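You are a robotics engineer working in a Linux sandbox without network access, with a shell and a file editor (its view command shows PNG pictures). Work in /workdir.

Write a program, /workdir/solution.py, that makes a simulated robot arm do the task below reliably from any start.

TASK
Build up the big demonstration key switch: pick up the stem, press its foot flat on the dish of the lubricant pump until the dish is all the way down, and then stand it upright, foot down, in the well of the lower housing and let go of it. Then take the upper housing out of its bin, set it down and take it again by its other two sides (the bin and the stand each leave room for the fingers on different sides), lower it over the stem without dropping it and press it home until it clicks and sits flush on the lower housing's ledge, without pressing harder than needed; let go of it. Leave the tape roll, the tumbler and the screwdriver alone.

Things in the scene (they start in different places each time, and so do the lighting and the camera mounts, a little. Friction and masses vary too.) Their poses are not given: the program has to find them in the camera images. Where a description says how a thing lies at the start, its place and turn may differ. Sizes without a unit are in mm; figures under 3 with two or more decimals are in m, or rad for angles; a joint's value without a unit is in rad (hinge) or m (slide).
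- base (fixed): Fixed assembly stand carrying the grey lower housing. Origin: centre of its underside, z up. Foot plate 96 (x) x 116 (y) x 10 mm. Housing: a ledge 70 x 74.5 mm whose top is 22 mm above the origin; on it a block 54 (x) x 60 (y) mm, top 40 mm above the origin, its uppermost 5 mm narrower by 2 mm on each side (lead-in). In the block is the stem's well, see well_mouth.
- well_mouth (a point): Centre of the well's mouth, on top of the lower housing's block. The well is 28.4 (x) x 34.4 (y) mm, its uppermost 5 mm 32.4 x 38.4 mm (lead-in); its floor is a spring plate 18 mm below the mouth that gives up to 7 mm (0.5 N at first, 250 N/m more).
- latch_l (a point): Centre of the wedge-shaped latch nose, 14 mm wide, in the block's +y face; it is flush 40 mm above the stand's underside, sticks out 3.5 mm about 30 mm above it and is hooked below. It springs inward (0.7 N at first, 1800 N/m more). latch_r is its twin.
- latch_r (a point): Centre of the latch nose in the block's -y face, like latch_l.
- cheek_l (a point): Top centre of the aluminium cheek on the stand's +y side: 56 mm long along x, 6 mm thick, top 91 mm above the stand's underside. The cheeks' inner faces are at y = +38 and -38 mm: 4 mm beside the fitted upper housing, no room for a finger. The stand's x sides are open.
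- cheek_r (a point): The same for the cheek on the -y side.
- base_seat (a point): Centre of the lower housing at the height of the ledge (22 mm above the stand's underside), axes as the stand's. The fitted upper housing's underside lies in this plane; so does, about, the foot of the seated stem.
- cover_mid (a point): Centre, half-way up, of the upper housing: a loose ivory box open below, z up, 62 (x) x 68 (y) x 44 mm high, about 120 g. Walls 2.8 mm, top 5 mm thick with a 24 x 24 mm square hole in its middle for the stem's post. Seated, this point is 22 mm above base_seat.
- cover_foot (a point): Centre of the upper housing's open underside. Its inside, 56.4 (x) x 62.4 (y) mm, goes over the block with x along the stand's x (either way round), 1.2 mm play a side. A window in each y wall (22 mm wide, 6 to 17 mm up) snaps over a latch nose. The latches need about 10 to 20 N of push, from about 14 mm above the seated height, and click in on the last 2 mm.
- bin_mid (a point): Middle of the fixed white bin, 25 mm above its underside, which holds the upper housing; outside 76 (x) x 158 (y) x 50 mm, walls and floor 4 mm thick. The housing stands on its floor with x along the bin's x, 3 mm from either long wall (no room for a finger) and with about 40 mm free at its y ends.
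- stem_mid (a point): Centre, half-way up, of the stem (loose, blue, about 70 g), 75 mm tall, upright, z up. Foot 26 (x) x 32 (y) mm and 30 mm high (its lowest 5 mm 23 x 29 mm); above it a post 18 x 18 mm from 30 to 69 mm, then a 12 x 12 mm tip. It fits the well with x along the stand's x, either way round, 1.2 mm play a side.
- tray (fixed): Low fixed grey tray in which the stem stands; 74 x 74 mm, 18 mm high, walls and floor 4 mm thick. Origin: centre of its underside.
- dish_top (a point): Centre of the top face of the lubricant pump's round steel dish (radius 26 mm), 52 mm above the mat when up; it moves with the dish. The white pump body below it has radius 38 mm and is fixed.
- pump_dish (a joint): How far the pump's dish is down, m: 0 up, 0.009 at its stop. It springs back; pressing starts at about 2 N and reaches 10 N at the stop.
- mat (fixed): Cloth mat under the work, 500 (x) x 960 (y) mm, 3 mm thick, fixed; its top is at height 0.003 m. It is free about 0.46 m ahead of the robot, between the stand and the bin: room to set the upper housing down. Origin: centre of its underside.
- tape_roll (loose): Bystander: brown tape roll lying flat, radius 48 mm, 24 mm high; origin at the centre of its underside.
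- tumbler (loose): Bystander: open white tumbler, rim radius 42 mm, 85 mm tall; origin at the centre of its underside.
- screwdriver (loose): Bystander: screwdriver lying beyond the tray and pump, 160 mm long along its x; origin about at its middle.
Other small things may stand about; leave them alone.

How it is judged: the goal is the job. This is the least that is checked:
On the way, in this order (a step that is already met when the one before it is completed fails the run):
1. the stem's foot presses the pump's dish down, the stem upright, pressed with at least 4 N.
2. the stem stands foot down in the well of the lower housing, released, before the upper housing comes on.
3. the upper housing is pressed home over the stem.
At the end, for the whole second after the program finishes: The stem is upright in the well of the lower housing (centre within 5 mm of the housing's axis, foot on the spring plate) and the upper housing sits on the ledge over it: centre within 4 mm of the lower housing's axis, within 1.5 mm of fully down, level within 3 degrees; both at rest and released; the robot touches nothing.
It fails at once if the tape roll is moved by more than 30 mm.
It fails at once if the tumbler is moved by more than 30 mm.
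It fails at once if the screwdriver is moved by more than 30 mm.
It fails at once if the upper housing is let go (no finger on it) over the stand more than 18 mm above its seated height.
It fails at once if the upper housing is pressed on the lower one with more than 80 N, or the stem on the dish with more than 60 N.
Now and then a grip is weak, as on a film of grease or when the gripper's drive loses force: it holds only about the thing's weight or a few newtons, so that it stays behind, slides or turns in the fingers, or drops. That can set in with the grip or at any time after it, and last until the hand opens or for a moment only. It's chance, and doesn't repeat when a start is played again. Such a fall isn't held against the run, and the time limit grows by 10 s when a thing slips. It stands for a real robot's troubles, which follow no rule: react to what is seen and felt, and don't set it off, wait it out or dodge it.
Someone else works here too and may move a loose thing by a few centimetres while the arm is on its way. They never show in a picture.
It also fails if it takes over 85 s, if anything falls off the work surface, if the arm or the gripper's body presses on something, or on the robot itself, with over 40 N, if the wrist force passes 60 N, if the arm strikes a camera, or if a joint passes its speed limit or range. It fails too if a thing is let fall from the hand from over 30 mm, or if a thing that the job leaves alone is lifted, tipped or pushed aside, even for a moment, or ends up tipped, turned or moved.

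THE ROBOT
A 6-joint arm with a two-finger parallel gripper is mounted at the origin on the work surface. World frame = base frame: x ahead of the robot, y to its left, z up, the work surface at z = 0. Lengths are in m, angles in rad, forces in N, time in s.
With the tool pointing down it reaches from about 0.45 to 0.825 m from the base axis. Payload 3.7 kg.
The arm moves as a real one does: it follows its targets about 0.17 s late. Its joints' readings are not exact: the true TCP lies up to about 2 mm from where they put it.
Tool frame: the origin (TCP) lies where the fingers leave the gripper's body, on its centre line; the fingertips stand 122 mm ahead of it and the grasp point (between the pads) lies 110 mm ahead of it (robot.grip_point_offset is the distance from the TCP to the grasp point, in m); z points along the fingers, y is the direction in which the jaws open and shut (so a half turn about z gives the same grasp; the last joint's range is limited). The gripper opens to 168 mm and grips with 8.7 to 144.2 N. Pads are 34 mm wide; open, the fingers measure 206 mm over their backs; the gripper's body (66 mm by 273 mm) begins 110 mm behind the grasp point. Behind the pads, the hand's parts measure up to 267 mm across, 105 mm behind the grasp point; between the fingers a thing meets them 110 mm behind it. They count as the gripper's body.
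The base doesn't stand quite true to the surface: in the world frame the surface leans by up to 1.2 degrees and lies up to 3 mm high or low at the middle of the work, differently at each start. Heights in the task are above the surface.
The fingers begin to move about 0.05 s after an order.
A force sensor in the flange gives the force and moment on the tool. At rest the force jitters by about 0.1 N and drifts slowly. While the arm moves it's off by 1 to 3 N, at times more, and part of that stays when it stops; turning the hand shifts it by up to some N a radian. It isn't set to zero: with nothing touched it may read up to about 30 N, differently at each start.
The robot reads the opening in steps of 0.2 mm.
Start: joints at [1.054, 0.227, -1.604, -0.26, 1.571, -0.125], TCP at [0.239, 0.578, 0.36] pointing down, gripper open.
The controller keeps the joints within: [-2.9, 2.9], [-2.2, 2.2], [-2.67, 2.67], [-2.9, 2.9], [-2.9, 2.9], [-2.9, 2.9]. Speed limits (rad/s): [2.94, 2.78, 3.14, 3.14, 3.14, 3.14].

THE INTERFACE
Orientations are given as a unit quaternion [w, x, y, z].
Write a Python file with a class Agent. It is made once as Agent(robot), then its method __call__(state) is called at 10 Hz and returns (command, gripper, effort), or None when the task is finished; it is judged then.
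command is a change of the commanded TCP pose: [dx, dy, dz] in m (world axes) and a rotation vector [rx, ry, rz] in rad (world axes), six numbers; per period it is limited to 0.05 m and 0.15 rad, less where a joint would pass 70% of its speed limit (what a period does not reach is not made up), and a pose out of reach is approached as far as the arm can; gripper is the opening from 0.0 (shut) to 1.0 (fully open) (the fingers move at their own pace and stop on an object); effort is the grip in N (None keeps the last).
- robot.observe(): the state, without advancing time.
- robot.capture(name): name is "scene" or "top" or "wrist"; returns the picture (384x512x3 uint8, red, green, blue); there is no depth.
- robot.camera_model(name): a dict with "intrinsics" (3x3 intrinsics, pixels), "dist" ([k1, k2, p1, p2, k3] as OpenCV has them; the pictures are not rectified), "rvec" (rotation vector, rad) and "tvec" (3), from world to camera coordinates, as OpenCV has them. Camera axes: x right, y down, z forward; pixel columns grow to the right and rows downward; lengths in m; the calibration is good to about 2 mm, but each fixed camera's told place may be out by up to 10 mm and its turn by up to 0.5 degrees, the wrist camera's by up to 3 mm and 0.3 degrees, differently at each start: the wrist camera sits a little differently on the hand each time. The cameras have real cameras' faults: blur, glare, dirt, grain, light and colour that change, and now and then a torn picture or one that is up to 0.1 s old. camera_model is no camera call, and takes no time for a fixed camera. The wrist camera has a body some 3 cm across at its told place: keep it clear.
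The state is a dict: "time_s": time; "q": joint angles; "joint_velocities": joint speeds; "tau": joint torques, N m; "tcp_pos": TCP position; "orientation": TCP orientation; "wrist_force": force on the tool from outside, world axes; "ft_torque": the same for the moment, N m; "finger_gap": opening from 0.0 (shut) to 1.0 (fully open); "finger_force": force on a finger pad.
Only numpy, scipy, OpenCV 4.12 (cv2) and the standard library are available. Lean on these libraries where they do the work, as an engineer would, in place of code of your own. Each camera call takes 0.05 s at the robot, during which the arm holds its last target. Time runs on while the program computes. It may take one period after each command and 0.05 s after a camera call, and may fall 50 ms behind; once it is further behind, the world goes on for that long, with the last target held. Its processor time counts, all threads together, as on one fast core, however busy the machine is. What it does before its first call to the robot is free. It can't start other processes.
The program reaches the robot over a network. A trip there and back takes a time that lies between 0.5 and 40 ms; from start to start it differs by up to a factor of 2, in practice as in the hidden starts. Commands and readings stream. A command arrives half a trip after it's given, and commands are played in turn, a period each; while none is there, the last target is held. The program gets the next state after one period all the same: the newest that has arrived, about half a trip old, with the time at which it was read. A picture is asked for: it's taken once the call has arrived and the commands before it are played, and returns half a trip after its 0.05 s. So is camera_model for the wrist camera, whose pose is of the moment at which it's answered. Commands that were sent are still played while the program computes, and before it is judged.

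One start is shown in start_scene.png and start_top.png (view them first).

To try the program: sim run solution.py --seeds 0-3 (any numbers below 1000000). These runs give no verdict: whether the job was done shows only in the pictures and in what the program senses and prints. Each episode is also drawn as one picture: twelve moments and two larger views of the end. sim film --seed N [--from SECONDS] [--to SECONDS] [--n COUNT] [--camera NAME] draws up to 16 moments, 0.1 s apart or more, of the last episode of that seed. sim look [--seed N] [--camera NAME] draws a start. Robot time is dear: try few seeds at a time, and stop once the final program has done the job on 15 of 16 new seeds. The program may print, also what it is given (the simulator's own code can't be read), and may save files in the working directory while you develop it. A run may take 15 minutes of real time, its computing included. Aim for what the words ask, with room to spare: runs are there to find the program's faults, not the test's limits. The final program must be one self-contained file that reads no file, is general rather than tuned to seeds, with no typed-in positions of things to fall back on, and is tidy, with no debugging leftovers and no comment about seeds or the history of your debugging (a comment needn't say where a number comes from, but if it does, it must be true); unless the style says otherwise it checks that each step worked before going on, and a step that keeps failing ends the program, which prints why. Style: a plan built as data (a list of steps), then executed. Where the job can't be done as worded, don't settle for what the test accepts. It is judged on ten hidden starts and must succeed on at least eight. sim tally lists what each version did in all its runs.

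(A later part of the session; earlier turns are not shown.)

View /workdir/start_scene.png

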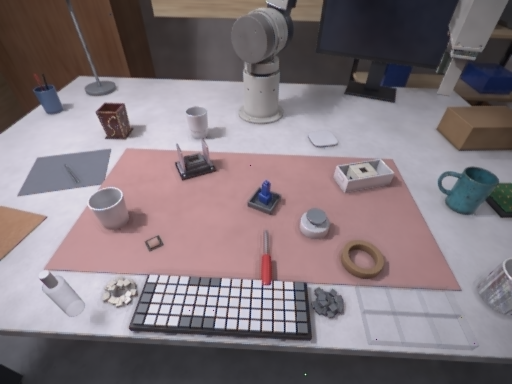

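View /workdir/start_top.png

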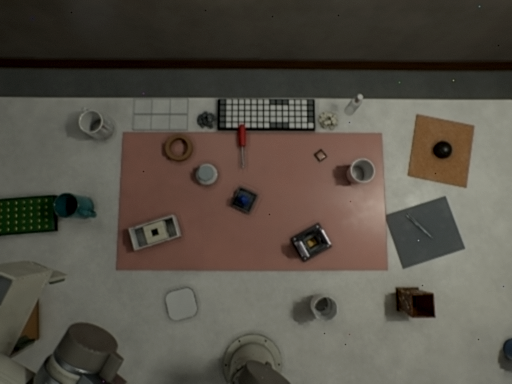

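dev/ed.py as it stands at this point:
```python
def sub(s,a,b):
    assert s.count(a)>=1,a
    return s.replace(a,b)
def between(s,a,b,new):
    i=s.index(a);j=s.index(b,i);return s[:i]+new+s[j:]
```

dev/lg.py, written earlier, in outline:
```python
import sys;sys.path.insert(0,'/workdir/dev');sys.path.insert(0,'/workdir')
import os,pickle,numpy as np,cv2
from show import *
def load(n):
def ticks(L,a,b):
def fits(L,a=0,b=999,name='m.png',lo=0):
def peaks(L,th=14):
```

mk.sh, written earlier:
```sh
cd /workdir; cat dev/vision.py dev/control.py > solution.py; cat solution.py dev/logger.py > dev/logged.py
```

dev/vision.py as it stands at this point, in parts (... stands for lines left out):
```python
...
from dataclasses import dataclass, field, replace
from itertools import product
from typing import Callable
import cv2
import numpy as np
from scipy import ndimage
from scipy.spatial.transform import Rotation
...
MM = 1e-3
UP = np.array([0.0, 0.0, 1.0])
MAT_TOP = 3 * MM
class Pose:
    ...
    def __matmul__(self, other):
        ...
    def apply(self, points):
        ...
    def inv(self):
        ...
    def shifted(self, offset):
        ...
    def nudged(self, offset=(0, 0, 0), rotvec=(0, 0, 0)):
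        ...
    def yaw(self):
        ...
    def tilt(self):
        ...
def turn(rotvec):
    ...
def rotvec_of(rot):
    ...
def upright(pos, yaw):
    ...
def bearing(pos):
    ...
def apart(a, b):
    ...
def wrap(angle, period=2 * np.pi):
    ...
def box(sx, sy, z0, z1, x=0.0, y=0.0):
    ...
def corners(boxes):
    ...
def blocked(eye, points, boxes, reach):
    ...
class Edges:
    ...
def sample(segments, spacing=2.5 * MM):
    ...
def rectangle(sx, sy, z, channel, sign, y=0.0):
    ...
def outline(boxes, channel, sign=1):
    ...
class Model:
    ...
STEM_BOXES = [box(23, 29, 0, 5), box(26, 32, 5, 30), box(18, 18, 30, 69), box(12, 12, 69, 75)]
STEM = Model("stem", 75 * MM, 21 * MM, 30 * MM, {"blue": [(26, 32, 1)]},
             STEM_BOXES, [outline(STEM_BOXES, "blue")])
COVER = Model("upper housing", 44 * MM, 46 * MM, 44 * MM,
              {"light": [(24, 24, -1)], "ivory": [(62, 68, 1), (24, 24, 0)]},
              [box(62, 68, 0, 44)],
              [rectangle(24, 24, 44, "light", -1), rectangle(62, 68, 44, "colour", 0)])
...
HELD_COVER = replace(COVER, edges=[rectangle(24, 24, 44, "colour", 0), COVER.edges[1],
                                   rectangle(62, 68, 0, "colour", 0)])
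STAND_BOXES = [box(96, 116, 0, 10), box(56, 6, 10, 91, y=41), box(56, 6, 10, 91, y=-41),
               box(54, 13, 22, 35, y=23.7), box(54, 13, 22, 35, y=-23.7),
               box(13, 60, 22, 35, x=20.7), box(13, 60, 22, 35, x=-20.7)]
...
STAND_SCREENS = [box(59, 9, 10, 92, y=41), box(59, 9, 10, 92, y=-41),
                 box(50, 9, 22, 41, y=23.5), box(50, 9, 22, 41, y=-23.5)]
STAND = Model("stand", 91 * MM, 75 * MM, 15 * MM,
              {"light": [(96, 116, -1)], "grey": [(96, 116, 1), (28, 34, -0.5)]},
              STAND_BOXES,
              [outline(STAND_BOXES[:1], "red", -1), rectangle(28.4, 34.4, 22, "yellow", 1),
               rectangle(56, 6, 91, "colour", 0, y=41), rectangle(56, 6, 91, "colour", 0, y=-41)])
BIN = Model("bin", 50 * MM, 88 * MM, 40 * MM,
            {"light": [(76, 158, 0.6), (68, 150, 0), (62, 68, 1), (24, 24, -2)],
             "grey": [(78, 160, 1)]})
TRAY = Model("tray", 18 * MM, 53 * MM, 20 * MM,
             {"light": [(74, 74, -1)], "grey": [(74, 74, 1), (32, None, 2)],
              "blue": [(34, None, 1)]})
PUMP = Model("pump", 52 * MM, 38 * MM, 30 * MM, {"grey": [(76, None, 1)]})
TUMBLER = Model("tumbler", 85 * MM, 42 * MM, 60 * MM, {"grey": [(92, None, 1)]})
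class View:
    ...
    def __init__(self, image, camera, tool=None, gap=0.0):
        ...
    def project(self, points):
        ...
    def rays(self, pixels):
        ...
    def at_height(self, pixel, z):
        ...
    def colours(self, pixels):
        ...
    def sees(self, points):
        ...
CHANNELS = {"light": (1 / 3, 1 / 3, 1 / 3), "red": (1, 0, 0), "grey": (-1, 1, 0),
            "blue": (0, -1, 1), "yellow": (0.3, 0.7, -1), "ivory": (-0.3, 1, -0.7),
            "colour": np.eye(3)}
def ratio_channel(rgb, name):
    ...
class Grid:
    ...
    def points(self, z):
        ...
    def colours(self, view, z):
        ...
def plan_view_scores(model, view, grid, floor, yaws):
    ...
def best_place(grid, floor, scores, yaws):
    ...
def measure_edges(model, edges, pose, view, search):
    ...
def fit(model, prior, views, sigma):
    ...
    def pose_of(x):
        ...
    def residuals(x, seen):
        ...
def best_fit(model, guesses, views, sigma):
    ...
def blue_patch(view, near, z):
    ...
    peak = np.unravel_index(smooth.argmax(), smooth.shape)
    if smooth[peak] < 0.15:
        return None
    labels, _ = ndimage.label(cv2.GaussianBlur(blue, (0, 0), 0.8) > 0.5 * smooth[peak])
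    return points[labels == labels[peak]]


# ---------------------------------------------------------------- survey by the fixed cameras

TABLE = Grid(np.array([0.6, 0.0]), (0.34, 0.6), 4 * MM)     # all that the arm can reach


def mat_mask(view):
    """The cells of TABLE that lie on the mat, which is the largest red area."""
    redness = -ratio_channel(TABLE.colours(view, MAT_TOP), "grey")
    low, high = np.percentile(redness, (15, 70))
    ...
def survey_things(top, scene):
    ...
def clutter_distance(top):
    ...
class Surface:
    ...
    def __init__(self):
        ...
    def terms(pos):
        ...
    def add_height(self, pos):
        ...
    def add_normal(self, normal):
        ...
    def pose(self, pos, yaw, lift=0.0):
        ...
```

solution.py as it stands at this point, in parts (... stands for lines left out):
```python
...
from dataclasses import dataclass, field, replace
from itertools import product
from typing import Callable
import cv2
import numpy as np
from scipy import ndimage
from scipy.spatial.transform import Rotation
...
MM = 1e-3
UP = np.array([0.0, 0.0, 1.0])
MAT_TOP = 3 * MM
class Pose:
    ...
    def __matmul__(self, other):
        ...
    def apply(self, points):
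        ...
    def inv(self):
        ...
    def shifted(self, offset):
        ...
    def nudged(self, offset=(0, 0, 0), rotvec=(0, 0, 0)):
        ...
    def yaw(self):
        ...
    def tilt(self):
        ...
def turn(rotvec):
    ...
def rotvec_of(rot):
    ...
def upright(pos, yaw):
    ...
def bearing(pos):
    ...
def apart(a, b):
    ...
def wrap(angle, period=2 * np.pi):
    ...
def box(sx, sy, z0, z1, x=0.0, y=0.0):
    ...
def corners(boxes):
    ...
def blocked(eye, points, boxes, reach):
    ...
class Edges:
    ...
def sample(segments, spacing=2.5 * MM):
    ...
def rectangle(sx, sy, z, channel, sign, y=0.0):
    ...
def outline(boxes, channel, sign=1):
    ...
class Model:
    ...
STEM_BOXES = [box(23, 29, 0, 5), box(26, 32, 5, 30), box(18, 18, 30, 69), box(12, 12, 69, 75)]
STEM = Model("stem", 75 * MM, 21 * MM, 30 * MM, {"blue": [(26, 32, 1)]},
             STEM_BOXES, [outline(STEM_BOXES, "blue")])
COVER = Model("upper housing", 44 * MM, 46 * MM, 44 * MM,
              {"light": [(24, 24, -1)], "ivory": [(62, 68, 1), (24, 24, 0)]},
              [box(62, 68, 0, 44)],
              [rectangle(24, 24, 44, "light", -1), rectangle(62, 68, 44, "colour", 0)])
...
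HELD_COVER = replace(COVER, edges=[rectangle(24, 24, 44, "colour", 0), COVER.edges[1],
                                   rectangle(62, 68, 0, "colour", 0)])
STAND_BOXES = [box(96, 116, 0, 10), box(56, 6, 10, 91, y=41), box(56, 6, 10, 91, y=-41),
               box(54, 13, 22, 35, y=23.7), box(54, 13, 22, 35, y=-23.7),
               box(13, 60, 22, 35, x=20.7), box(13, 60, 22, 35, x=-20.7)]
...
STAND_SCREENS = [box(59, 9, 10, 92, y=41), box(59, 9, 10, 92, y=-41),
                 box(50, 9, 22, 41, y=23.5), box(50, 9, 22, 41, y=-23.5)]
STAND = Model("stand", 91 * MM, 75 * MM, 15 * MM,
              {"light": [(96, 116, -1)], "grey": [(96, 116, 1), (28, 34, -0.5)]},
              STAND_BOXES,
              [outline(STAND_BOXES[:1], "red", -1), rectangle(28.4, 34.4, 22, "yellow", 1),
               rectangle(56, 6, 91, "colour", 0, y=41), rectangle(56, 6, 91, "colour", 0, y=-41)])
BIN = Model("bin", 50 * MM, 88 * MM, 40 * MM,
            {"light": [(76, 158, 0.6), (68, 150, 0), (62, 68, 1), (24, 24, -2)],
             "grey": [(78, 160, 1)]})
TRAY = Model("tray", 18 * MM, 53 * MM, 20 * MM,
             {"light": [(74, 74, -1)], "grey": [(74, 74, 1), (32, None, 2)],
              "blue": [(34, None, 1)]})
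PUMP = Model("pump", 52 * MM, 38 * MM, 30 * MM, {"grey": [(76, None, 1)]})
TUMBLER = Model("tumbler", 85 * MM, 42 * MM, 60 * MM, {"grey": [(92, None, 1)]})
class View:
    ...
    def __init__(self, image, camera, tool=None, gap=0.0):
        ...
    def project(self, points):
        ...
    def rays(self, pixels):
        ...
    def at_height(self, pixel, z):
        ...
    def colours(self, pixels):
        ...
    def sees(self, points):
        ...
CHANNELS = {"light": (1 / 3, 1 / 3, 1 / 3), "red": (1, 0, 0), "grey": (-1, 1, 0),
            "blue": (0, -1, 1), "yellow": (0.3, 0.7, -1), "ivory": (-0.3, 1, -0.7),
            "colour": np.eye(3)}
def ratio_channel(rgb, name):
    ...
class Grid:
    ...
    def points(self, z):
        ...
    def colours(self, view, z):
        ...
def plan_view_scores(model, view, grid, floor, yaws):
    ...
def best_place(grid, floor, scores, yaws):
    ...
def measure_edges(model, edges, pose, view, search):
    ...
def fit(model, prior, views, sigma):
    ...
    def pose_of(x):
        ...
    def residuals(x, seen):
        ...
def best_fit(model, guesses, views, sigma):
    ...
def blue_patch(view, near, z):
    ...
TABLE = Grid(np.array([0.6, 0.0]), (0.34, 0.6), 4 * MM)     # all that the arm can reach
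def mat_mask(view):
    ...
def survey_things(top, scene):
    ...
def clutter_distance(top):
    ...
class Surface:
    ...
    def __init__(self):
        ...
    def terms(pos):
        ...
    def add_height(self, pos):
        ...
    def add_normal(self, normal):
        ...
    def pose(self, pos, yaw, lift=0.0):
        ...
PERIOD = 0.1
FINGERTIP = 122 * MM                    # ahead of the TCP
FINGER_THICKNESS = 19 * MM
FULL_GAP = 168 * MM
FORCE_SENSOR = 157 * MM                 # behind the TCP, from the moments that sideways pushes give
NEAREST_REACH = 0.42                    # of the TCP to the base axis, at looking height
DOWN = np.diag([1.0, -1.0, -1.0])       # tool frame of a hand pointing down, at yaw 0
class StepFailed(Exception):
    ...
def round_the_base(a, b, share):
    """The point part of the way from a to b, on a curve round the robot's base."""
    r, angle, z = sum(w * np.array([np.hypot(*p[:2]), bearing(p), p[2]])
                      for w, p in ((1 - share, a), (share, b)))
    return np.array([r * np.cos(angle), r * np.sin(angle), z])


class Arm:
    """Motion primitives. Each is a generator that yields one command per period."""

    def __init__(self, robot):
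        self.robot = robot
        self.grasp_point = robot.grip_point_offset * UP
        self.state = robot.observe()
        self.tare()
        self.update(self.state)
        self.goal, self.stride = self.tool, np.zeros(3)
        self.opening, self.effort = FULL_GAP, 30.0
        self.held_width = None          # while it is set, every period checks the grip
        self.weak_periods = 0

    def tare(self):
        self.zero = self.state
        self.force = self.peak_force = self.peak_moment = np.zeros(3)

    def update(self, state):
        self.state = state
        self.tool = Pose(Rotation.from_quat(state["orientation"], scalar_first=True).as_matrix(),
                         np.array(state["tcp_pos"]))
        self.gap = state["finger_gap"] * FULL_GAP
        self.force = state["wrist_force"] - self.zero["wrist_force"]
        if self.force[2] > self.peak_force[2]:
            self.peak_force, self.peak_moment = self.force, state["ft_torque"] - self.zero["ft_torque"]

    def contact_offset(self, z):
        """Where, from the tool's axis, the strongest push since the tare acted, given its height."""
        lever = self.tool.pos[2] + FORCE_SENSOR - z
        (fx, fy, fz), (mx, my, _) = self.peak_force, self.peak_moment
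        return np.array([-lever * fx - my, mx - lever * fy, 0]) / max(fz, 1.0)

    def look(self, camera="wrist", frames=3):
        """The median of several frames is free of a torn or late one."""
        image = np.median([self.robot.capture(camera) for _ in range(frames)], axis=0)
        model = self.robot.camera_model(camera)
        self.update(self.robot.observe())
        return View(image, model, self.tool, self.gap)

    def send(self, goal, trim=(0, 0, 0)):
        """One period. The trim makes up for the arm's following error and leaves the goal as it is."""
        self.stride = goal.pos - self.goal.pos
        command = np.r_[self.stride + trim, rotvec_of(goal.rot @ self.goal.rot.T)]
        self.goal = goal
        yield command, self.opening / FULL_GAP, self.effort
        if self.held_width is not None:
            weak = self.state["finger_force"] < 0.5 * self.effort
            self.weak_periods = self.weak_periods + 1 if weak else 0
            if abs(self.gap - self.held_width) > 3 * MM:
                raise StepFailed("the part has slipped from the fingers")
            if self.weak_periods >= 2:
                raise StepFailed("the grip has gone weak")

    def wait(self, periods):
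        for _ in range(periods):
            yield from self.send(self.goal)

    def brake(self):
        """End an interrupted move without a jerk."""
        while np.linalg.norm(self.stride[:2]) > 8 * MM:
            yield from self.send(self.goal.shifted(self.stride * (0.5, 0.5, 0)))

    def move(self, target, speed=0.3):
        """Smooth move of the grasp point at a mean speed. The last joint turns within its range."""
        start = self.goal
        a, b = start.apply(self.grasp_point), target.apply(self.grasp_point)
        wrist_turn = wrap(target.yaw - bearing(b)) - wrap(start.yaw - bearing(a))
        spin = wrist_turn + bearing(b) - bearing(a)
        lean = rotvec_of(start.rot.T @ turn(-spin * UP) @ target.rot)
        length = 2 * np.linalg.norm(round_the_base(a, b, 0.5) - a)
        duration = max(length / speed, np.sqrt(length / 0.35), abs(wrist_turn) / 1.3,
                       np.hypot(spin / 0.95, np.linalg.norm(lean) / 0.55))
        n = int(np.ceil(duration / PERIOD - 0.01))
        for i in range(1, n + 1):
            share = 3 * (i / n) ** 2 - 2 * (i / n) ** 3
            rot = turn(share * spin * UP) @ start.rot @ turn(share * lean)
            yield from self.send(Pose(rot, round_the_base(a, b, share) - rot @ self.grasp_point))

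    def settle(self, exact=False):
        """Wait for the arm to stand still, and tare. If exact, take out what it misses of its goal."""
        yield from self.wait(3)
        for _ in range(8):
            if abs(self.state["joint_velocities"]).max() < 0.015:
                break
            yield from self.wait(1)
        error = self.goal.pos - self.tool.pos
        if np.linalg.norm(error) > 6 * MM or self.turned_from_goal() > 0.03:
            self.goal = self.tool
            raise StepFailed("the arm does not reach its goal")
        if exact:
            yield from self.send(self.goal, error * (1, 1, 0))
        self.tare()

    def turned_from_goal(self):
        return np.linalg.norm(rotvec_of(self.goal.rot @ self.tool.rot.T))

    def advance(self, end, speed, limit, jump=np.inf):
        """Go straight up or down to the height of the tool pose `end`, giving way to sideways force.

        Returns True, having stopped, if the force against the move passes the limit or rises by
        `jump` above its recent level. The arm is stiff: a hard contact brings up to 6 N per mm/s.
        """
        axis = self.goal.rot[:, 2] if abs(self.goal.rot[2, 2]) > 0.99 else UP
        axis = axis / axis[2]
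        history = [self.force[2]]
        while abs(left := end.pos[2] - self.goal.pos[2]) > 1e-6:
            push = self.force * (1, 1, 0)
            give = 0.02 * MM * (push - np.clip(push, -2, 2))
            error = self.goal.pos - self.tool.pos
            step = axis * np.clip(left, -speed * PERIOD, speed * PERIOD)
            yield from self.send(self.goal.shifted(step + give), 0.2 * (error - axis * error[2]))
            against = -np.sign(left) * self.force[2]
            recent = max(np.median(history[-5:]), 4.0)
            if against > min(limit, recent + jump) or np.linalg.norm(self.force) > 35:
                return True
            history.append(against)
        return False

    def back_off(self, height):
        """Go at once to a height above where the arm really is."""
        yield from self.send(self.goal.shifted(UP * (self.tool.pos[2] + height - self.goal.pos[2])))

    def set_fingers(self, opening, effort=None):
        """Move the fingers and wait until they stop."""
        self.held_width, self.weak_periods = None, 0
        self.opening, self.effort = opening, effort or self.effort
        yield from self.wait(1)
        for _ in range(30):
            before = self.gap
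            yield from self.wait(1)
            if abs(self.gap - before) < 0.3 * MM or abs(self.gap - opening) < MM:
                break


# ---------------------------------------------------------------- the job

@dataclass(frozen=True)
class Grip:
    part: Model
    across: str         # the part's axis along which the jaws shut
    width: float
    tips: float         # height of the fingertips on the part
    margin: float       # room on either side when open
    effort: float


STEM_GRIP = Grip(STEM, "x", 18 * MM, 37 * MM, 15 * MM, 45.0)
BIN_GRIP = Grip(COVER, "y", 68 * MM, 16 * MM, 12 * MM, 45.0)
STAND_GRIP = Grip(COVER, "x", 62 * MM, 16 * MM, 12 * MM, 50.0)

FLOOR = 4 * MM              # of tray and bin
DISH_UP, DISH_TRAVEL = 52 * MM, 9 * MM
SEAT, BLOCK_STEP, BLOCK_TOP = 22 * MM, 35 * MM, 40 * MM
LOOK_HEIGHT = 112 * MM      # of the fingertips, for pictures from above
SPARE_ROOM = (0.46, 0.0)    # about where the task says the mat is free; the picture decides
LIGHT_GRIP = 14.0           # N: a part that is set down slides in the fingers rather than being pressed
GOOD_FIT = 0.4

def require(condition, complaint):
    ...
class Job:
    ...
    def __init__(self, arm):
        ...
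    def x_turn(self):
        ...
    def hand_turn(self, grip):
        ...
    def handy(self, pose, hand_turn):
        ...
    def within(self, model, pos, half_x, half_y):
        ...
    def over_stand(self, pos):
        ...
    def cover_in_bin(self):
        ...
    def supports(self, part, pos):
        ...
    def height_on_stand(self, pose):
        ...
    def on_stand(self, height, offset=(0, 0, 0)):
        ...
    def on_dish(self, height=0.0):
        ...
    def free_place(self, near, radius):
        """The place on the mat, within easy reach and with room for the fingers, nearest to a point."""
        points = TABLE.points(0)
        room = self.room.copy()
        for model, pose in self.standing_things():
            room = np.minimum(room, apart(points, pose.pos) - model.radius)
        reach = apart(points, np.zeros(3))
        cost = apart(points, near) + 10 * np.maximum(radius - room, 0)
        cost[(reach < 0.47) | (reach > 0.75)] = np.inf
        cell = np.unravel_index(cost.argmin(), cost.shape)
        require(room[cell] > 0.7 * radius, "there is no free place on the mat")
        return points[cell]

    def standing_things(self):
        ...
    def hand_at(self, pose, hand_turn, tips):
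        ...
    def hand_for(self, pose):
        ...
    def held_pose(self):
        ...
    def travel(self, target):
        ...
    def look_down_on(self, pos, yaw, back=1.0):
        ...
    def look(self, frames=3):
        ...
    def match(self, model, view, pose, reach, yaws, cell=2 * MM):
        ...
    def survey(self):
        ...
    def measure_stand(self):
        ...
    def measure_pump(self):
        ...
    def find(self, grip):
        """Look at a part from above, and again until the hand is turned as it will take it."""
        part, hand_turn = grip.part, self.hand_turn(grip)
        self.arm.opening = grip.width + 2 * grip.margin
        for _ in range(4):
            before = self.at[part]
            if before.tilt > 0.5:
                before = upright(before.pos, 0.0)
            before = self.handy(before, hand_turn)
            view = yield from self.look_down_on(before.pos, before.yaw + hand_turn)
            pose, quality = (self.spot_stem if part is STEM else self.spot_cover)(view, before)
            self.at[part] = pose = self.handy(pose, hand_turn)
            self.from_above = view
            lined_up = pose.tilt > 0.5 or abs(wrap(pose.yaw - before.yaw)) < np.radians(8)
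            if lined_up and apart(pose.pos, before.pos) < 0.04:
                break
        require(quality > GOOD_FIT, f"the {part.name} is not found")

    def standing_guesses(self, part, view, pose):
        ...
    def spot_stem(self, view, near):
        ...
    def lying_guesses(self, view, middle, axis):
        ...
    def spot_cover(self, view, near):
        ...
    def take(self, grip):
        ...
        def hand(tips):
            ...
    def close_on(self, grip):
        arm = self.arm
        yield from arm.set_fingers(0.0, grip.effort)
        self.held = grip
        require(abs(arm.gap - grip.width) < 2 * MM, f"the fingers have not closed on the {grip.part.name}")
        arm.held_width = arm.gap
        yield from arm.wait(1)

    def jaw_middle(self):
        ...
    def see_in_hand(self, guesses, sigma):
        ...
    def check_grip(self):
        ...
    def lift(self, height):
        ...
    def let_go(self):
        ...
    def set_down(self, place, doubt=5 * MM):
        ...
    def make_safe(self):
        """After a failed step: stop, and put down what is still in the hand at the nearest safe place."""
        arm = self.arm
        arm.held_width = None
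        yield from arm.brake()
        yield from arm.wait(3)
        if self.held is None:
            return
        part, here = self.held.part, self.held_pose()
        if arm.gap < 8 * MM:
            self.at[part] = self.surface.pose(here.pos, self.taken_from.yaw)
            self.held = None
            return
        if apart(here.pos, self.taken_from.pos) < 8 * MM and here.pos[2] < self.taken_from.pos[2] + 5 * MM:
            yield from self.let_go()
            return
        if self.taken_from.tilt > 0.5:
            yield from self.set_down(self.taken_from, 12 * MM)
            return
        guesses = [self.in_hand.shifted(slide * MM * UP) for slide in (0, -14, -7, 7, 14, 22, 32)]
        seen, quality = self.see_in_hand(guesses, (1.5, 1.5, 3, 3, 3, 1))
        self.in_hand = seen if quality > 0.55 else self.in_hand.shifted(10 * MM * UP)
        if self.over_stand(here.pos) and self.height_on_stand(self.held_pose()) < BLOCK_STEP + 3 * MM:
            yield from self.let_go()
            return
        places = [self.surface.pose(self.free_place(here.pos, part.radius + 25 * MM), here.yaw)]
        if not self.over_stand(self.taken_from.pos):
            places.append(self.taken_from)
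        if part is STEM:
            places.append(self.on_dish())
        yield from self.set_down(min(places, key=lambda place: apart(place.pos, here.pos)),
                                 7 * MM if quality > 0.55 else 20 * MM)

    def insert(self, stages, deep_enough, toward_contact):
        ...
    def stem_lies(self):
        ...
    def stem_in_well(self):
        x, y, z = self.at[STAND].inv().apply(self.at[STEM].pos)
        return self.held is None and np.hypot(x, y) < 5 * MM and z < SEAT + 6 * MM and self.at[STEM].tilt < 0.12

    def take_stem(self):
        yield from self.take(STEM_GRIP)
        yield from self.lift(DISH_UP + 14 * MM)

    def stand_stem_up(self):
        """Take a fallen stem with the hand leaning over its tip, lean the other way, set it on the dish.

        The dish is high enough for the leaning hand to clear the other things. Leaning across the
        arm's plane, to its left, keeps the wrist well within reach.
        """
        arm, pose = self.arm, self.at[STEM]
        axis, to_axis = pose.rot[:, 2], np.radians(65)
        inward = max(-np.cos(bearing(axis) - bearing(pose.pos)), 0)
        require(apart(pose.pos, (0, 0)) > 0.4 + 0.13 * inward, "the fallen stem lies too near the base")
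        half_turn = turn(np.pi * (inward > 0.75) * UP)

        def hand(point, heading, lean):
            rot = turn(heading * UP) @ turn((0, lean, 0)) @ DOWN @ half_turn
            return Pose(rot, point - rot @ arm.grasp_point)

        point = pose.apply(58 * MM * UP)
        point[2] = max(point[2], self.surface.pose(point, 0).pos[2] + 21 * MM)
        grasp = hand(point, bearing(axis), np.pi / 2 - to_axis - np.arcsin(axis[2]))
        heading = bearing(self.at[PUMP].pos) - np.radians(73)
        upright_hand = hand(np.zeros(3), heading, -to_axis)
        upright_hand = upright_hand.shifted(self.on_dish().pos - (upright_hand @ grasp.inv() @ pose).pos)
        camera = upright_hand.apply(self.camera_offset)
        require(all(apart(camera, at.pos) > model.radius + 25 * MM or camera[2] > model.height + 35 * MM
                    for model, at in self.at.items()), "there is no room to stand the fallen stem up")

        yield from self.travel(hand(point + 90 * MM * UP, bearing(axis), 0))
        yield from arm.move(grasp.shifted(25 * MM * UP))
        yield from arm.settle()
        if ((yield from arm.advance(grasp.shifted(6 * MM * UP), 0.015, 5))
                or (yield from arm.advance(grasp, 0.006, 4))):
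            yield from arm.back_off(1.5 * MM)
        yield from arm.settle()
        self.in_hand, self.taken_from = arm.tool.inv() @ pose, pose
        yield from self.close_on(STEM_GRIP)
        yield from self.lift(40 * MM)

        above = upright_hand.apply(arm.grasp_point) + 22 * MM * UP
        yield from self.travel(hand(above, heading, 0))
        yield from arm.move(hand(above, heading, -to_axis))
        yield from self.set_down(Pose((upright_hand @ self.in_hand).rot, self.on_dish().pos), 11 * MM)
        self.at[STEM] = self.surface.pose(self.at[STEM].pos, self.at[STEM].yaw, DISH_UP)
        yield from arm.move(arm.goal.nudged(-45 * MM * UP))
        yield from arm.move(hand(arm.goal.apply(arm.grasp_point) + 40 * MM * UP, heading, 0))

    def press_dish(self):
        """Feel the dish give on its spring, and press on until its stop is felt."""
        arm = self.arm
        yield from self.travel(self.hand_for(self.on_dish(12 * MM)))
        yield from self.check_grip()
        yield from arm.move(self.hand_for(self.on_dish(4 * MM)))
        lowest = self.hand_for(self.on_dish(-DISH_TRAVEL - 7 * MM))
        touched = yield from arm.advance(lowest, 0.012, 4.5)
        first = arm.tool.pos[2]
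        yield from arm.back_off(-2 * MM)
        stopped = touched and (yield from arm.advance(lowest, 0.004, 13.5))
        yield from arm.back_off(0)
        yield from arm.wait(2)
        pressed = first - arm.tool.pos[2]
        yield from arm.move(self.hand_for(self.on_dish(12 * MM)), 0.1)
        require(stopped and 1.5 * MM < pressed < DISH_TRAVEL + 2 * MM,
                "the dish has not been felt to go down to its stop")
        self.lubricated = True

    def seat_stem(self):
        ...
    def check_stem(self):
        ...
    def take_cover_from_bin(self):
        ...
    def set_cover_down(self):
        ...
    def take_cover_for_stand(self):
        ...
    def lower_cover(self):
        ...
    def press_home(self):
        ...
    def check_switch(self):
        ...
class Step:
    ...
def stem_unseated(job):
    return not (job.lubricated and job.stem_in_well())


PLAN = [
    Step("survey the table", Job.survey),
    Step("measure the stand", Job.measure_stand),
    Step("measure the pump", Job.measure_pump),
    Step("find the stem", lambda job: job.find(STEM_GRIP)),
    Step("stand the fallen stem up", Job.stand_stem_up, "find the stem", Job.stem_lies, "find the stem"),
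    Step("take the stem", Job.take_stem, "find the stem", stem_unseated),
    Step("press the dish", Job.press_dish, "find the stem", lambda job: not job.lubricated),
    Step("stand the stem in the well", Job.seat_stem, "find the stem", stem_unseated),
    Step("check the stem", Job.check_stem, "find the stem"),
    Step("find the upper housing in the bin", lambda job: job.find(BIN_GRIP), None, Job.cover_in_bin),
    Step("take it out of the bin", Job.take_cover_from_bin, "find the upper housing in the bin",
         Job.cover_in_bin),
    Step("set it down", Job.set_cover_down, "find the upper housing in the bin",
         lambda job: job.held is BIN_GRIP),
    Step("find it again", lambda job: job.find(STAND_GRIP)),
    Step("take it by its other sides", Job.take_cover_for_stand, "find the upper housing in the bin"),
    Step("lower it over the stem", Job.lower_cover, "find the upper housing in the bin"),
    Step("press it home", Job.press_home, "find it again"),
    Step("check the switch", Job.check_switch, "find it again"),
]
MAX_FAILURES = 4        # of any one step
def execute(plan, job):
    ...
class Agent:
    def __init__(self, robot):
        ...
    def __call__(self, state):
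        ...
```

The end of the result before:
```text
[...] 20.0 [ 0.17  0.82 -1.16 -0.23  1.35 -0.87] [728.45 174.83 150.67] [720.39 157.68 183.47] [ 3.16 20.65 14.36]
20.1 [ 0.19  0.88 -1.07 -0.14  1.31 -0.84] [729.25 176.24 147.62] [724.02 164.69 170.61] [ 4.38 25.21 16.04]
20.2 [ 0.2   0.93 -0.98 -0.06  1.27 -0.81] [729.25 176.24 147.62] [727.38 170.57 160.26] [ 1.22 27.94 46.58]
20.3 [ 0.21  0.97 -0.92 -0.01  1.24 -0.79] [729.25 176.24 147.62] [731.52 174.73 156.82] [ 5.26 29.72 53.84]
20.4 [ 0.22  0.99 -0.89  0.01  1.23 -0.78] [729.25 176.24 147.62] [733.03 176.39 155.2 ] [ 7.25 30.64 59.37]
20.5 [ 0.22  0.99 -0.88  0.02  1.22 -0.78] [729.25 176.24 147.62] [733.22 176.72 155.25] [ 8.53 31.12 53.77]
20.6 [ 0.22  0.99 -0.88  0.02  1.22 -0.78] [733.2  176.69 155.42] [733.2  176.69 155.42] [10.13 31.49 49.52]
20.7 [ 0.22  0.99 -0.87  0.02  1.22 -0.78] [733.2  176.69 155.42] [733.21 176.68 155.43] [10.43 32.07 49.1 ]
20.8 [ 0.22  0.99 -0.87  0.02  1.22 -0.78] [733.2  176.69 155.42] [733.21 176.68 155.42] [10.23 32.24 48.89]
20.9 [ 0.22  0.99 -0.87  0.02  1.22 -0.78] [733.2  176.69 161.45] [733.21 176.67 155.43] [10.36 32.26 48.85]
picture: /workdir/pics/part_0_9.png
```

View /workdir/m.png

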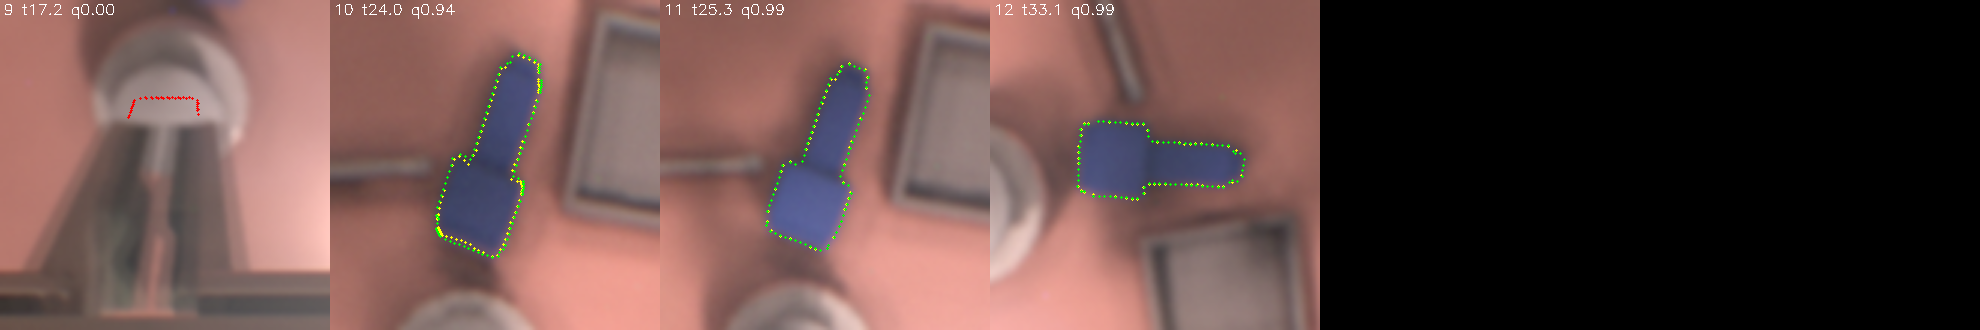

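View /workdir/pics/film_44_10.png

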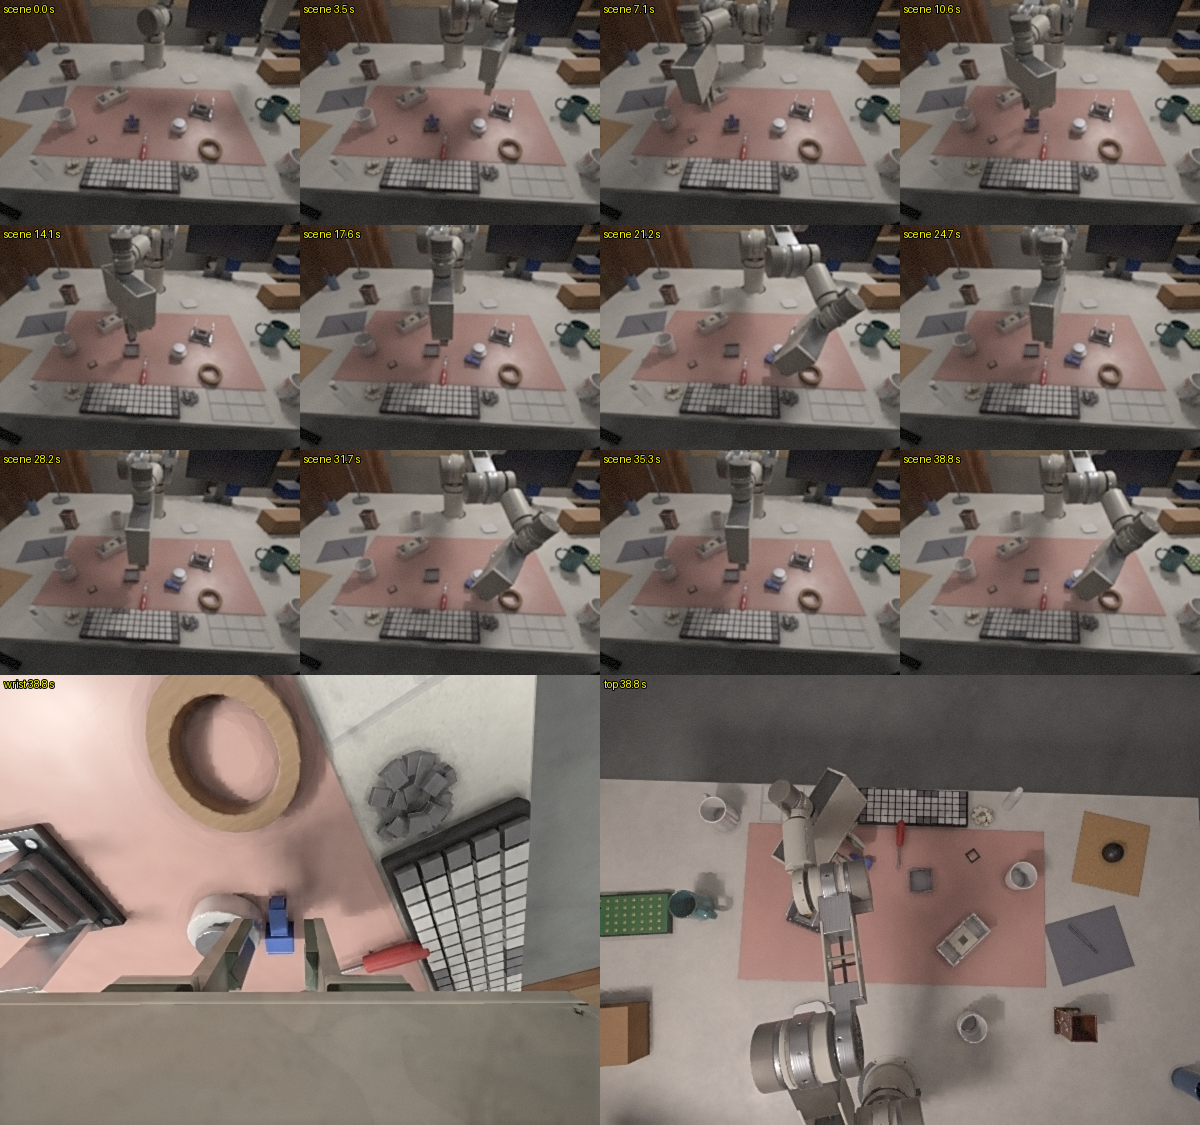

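```bash
cd /workdir; python3 - <<'E'
import sys;sys.path.insert(0,'dev')
from ed import *
s=open('dev/vision.py').read()
s=sub(s,'''

# ---------------------------------------------------------------- survey''','''

def obstacles_near_stem(view, pos):
    """World points round a place where the picture shows neither the mat nor the stem."""
    grid = Grid(pos[:2], (0.12, 0.12), MM)
    rgb = grid.colours(view, pos[2])
    grey, blue = (ratio_channel(rgb, name) for name in ("grey", "blue"))
    mat = np.percentile(grey, 30)
    stem = ndimage.binary_dilation(blue - np.median(blue) > 0.4 * (blue.max() - np.median(blue)), iterations=4)
    other = ndimage.binary_opening((abs(grey - mat) > 0.4 * abs(mat)) & ~stem, iterations=1)
    points = grid.points(pos[2])[other]
    return points[view.sees(points)]


# ---------------------------------------------------------------- survey''')
open('dev/vision.py','w').write(s)
s=open('dev/control.py').read()
s=sub(s,'''            self.goal = self.tool
            raise''','''            self.goal = self.tool
            yield from self.back_off(8 * MM)
            raise''')
s=between(s,"        yield from self.wait(1)\n        for _ in range(30)","\n\n# ---------------------------------------------------------------- the job",'''        yield from self.wait(1)
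        yield from self.await_fingers()

    def await_fingers(self):
        for _ in range(30):
            before = self.gap
            yield from self.wait(1)
            if abs(self.gap - before) < 0.3 * MM or abs(self.gap - self.opening) < MM:
                break
''')
s=sub(s,'''        yield from arm.wait(3)
        if self.held is None:
            return
''','''        if self.held is None:
            return
        yield from arm.wait(2)
        yield from arm.await_fingers()
''')
s=sub(s,"(reach > 0.75)","(reach > 0.7)")
s=sub(s,'''        require(abs(arm.gap - grip.width) < 2 * MM, f"the fingers have not closed on the {grip.part.name}")''',
'''        require(abs(arm.gap - grip.width) < grip.doubt, f"the fingers have not closed on the {grip.part.name}")''')
s=sub(s,'''    effort: float

''','''    effort: float
    doubt: float = 2 * MM   # of the width

''')
s=sub(s,'''
FLOOR = 4 * MM ''','''# Grips from above on a fallen stem, with the place along it: on its foot, on its post, end to end.
FALLEN_GRIPS = [(Grip(STEM, "x", 29 * MM, 20 * MM, 7 * MM, 45.0, 5 * MM), 13 * MM),
                (Grip(STEM, "x", 18 * MM, 5 * MM, 6 * MM, 45.0), 54 * MM),
                (Grip(STEM, "z", 75 * MM, 5 * MM, 6 * MM, 45.0), 37.5 * MM)]
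LEANING_GRIP = Grip(STEM, "x", 18 * MM, 3 * MM, 8 * MM, 45.0)
LEAN = np.radians(65)       # between the fingers and the stem's axis, in that grip

FLOOR = 4 * MM ''')
s=between(s,"    def stand_stem_up(","    def press_dish",'''    def leaning_hand(self, point, heading, lean):
        """Tool pose with the grasp point at a point, leaning toward a heading."""
        rot = turn(heading * UP) @ turn((0, lean, 0)) @ DOWN
        return Pose(rot, point - rot @ self.arm.grasp_point)

    def finger_room(self, grip, point, heading, ahead=0.0):
        """Least distance from the open fingers' footprint, made longer ahead, to other things."""
        points = obstacles_near_stem(self.from_above, point)
        if grip.tips > TRAY.height:
            points = points[apart(points, self.at[TRAY].pos) > TRAY.radius + 8 * MM]
        x, y, _ = upright(point, heading).inv().apply(points).T
        middle = grip.width / 2 + grip.margin + 7 * MM
        distance = np.maximum(abs(x - ahead / 2) - 17 * MM - ahead / 2, abs(abs(y) - middle) - 7 * MM)
        return np.percentile(distance, 0.2) if len(distance) else np.inf

    def fallen_stem_is_awkward(self):
        """Whether the hand cannot lean over the fallen stem where it lies."""
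        if not self.stem_lies():
            return False
        pose = self.at[STEM]
        point, heading = pose.apply(58 * MM * UP), bearing(pose.rot[:, 2])
        outward = np.cos(heading - bearing(point))
        return (outward < -0.65 or not 0.42 < apart(point, (0, 0)) + 0.13 * outward < 0.86
                or self.finger_room(LEANING_GRIP, point, heading, 25 * MM) < 2 * MM)

    def take_fallen_stem(self, grip, hand):
        arm = self.arm
        arm.opening = grip.width + 2 * grip.margin
        yield from self.travel(hand.shifted(50 * MM * UP))
        yield from arm.move(hand.shifted(7 * MM * UP), 0.06)
        yield from arm.settle()
        if (yield from arm.advance(hand, 0.007, 4)):
            yield from arm.back_off(1.5 * MM)
        yield from arm.wait(1)
        self.in_hand, self.taken_from = arm.goal.inv() @ self.at[STEM], self.at[STEM]
        yield from self.close_on(grip)
        yield from self.lift(40 * MM)

    def free_fallen_stem(self):
        """Take a fallen stem from above, as there is room, and lay it in the open, tip not inward."""
        pose = self.at[STEM]
        heading, floor = bearing(pose.rot[:, 2]), self.surface.pose(pose.pos, 0).pos[2]
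        options = [(grip, pose.apply(along * UP), heading + np.pi / 2 * (grip.across == "z"))
                   for grip, along in FALLEN_GRIPS]
        grip, point, yaw = max(options, key=lambda option: min(self.finger_room(*option), 3 * MM))
        require(self.finger_room(grip, point, yaw) > 0, "there is no room to take the fallen stem")
        off_outward = wrap(heading - bearing(point))
        spin = np.clip(off_outward, -np.pi / 2, np.pi / 2) - off_outward
        yaw = bearing(point) + wrap(yaw + spin / 2 - bearing(point), np.pi) - spin / 2
        hand = self.hand_at(upright(np.r_[point[:2], floor], yaw), 0.0, grip.tips)
        yield from self.take_fallen_stem(grip, hand)
        place = self.free_place(self.at[PUMP].pos, 80 * MM)
        laid = Pose(turn((spin + bearing(place) - bearing(point)) * UP) @ pose.rot, place)
        laid = laid.nudged(-45 * MM * UP)
        laid.pos[2] += self.surface.pose(place, 0).pos[2] - laid.apply(corners(STEM.boxes))[:, 2].min()
        yield from self.set_down(laid)

    def stand_stem_up(self):
        """Take a fallen stem with the hand leaning over its tip, lean the other way, set it on the dish.

        The dish is high enough for the leaning hand to clear the other things. Leaning across the
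        arm's plane, to its left, keeps the wrist well within reach.
        """
        arm, pose = self.arm, self.at[STEM]
        axis, point = pose.rot[:, 2], pose.apply(58 * MM * UP)
        lean = np.pi / 2 - LEAN - np.arcsin(axis[2])
        pad_corner = 12 * MM * np.cos(lean) + 17 * MM * abs(np.sin(lean))   # below the grasp point
        point[2] = max(point[2], self.surface.pose(point, 0).pos[2] + pad_corner + LEANING_GRIP.tips)
        yield from self.take_fallen_stem(LEANING_GRIP, self.leaning_hand(point, bearing(axis), lean))

        heading = bearing(self.at[PUMP].pos) - np.radians(73)
        standing = Pose((self.leaning_hand(point, heading, -LEAN) @ self.in_hand).rot, self.on_dish().pos)
        above = self.hand_for(standing).apply(arm.grasp_point) + 20 * MM * UP
        yield from self.travel(self.leaning_hand(above, heading, 0))
        yield from arm.move(self.leaning_hand(above, heading, -LEAN))
        yield from self.set_down(standing, 8 * MM)
        self.at[STEM] = self.surface.pose(standing.pos, standing.yaw, DISH_UP)
        yield from arm.move(arm.goal.nudged(-45 * MM * UP))
        yield from arm.move(self.leaning_hand(arm.goal.apply(arm.grasp_point) + 40 * MM * UP, heading, 0))

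''')
s=sub(s,'''    Step("stand the fallen''','''    Step("lay the fallen stem in the open", Job.free_fallen_stem, "find the stem",
         Job.fallen_stem_is_awkward, "find the stem"),
    Step("stand the fallen''')
s=sub(s,'''            if before.tilt > 0.5:
                before = upright(before.pos, 0.0)
''','''            if before.tilt > 0.5:
                before = upright(before.apply(part.height / 2 * UP), self.arm.goal.yaw - hand_turn)
''')
s=sub(s,'''            self.at[part] = pose = self.handy(pose, hand_turn)
            self.from_above = view
            lined_up = pose.tilt > 0.5 or abs(wrap(pose.yaw - before.yaw)) < np.radians(8)
            if lined_up and apart(pose.pos, before.pos) < 0.04:
''','''            self.at[part] = pose = self.handy(pose, hand_turn)
            self.from_above = view
            lined_up = pose.tilt > 0.5 or abs(wrap(pose.yaw - before.yaw)) < np.radians(8)
            if lined_up and apart(pose.apply(part.height / 2 * UP), before.pos) < 0.04:
''')
open('dev/control.py','w').write(s)
E
sh dev/mk.sh; python3 -c "
import sys;sys.path.insert(0,'dev')
from lg import *
ims=[]
for n,vi in (('234419',11),('234419',12),('162526',10),('162526',9)):
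  L=load(n);v=L['views'][vi];m,pr,ns,sig,p,q=max([f for f in L['fits'] if f[2]==[vi]],key=lambda f:f[-1]);p=V.Pose(*p)
  j=V.Job(None);j.from_above=v;j.at={V.TRAY:V.upright([9,9,0],0)};h=V.bearing(p.rot[:,2])
  print([round(1e3*j.finger_room(g,p.apply(a*V.UP),h+np.pi/2*(g.across=='z')),1) for g,a in V.FALLEN_GRIPS],j.finger_room(V.LEANING_GRIP,p.apply(.058*V.UP),h,.025))
  im=v.image.astype('u1')[...,::-1].copy()
  for u in v.project(V.obstacles_near_stem(v,p.pos)).astype(int): im[u[1],u[0],1]=255
  ims.append(im)
sheet(ims,2)"
```

View /workdir/m.png

```text
[np.float64(-4.8), np.float64(0.3), np.float64(0.6)] -0.005478705489637406
[np.float64(-5.0), np.float64(-0.3), np.float64(0.6)] -0.006326664935811598
[np.float64(-6.1), np.float64(-6.0), np.float64(17.1)] -0.005921964491333928
[np.float64(-6.6), np.float64(-6.3), np.float64(15.8)] -0.0062157483129647055
```

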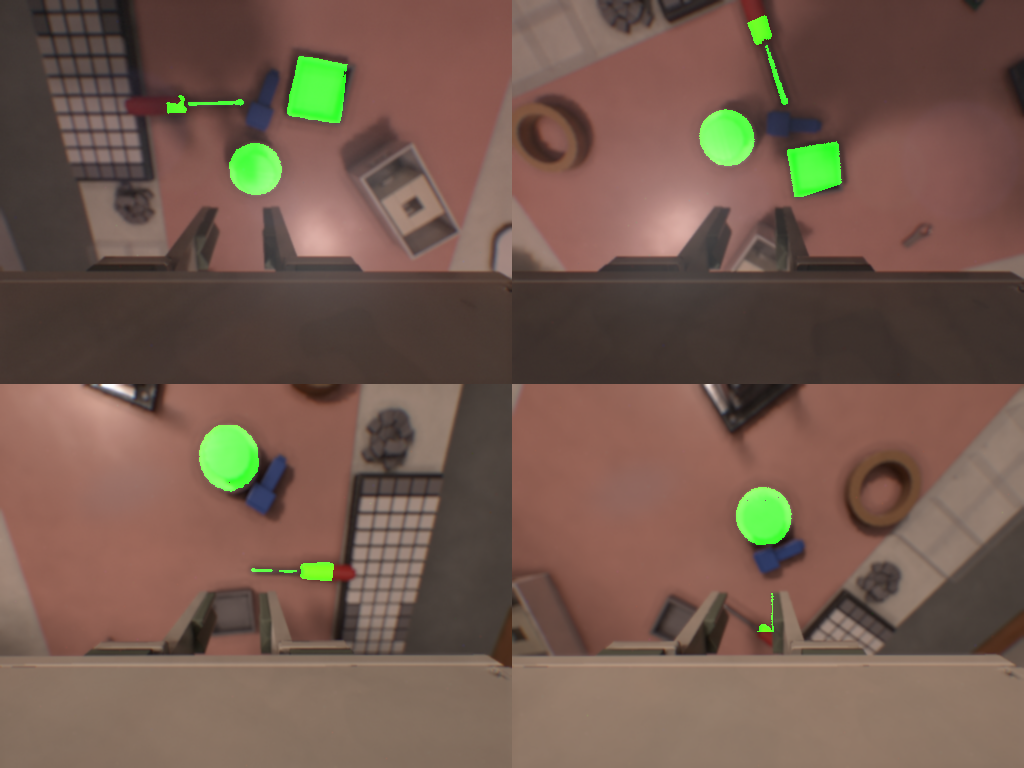

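```bash
cd /workdir; python3 - <<'E'
import sys;sys.path.insert(0,'dev')
from ed import *
s=open('dev/control.py').read()
s=sub(s,"return np.percentile(distance, 0.2) if len(distance) else np.inf","return distance.min(initial=np.inf)")
s=between(s,"    def take_fallen_stem(","        self.in_hand, self.taken_from = arm.goal",'''    def take_fallen_stem(self, grip, hand, tight=False):
        arm = self.arm
        arm.opening = grip.width + 2 * grip.margin
        hand = hand.nudged((0, -self.jaw_middle(), 0))
        yield from self.travel(hand.shifted(50 * MM * UP))
        yield from arm.settle()
        if (yield from arm.advance(hand.shifted(5 * MM * UP), 0.012 if tight else 0.06, 6)):
            yield from arm.back_off(8 * MM)
            raise StepFailed("a finger has met something beside the fallen stem")
        if (yield from arm.advance(hand, 0.007, 5)):
            yield from arm.back_off(1.5 * MM)
        yield from arm.wait(2)
''')
s=sub(s,'''        grip, point, yaw = max(options, key=lambda option: min(self.finger_room(*option), 3 * MM))
        require(self.finger_room(grip, point, yaw) > 0, "there''','''        grip, point, yaw = max(options, key=lambda option: min(self.finger_room(*option), 5 * MM))
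        room = self.finger_room(grip, point, yaw)
        require(room > -1.5 * MM, "there''')
s=sub(s,"yield from self.take_fallen_stem(grip, hand)","yield from self.take_fallen_stem(grip, hand, tight=room < 4 * MM)")
s=sub(s,"heading, 25 * MM) < 2 * MM)","heading, 25 * MM) < 4 * MM)")
open('dev/control.py','w').write(s)
E
sh dev/mk.sh; sim run dev/drop_stem.py --seeds 9-10;  sim run dev/drop_cover.py --seeds 11; sim run dev/drop_cover2.py --seeds 12
```

```text
seed 9: ran (24.5 s, 2.17 s of it while the program computed)
  peaks (forces smoothed over 0.04 s; joint_speed as a share of its limit): {'wrist_N': 2.42, 'joint_speed': 0.45}
  printed:
    LOG /workdir/data/run_15129213184.pkl
    INJECT 16.4417
    16.6 s, press the dish: the part has slipped from the fingers
    19.9 s, lay the fallen stem in the open: there is no room to take the fallen stem
    20.9 s, lay the fallen stem in the open: there is no room to take the fallen stem
    21.9 s, lay the fallen stem in the open: there is no room to take the fallen stem
    22.9 s, lay the fallen stem in the open: there is no room to take the fallen stem
    Giving up: 'lay the fallen stem in the open' has failed 4 times
seed 10: stopped at 85.00 s: out of time (85.0 s, 1.8 s of it while the program computed)
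  peaks (forces smoothed over 0.04 s; joint_speed as a share of its limit): {'wrist_N': 16.71, 'joint_speed': 0.56}
  printed:
    LOG /workdir/data/run_15129196990.pkl
    INJECT 14.4833
    14.7 s, press the dish: the part has slipped from the fingers
    31.9 s, stand the fallen stem up: the grip has gone weak
      released at 21.8 [ 0.3 -0.1]
seed 9 drawn, picture: /workdir/pics/film_46_9.png
seed 10 drawn, picture: /workdir/pics/film_46_10.png
2 run
seed 11: stopped at 54.59 s: the force at the wrist passed 60 N (54.59 s, 0.82 s of it while the program computed)
  peaks (forces smoothed over 0.04 s; joint_speed as a share of its limit): {'wrist_N': 70.21, 'joint_speed': 0.49}
  printed:
    LOG /workdir/data/run_15191749718.pkl
    13.6 s, take the stem: the grip has gone weak
      released at 22.1 [-0.1  0.3]
    INJECT 44.2333
    44.4 s, set it down: the part has slipped from the fingers
seed 11 drawn, picture: /workdir/pics/film_47_11.png
1 run
seed 12: stopped at 85.00 s: out of time (85.0 s, 1.48 s of it while the program computed)
  peaks (forces smoothed over 0.04 s; joint_speed as a share of its limit): {'wrist_N': 22.14, 'joint_speed': 0.61}
  printed:
    LOG /workdir/data/run_15234180575.pkl
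      blocked t=25.8 [ -5. -28.   0.] [-4.  4. 14.]
      released at 22.2 [0.1 1.1]
    INJECT 49.8083
    50.0 s, lower it over the stem: the part has slipped from the fingers
    61.2 s, take it by its other sides: the arm does not reach its goal
    69.6 s, find it again: the upper housing is not found
    83.4 s, take it by its other sides: the arm does not reach its goal
seed 12 drawn, picture: /workdir/pics/film_48_12.png
1 run
```

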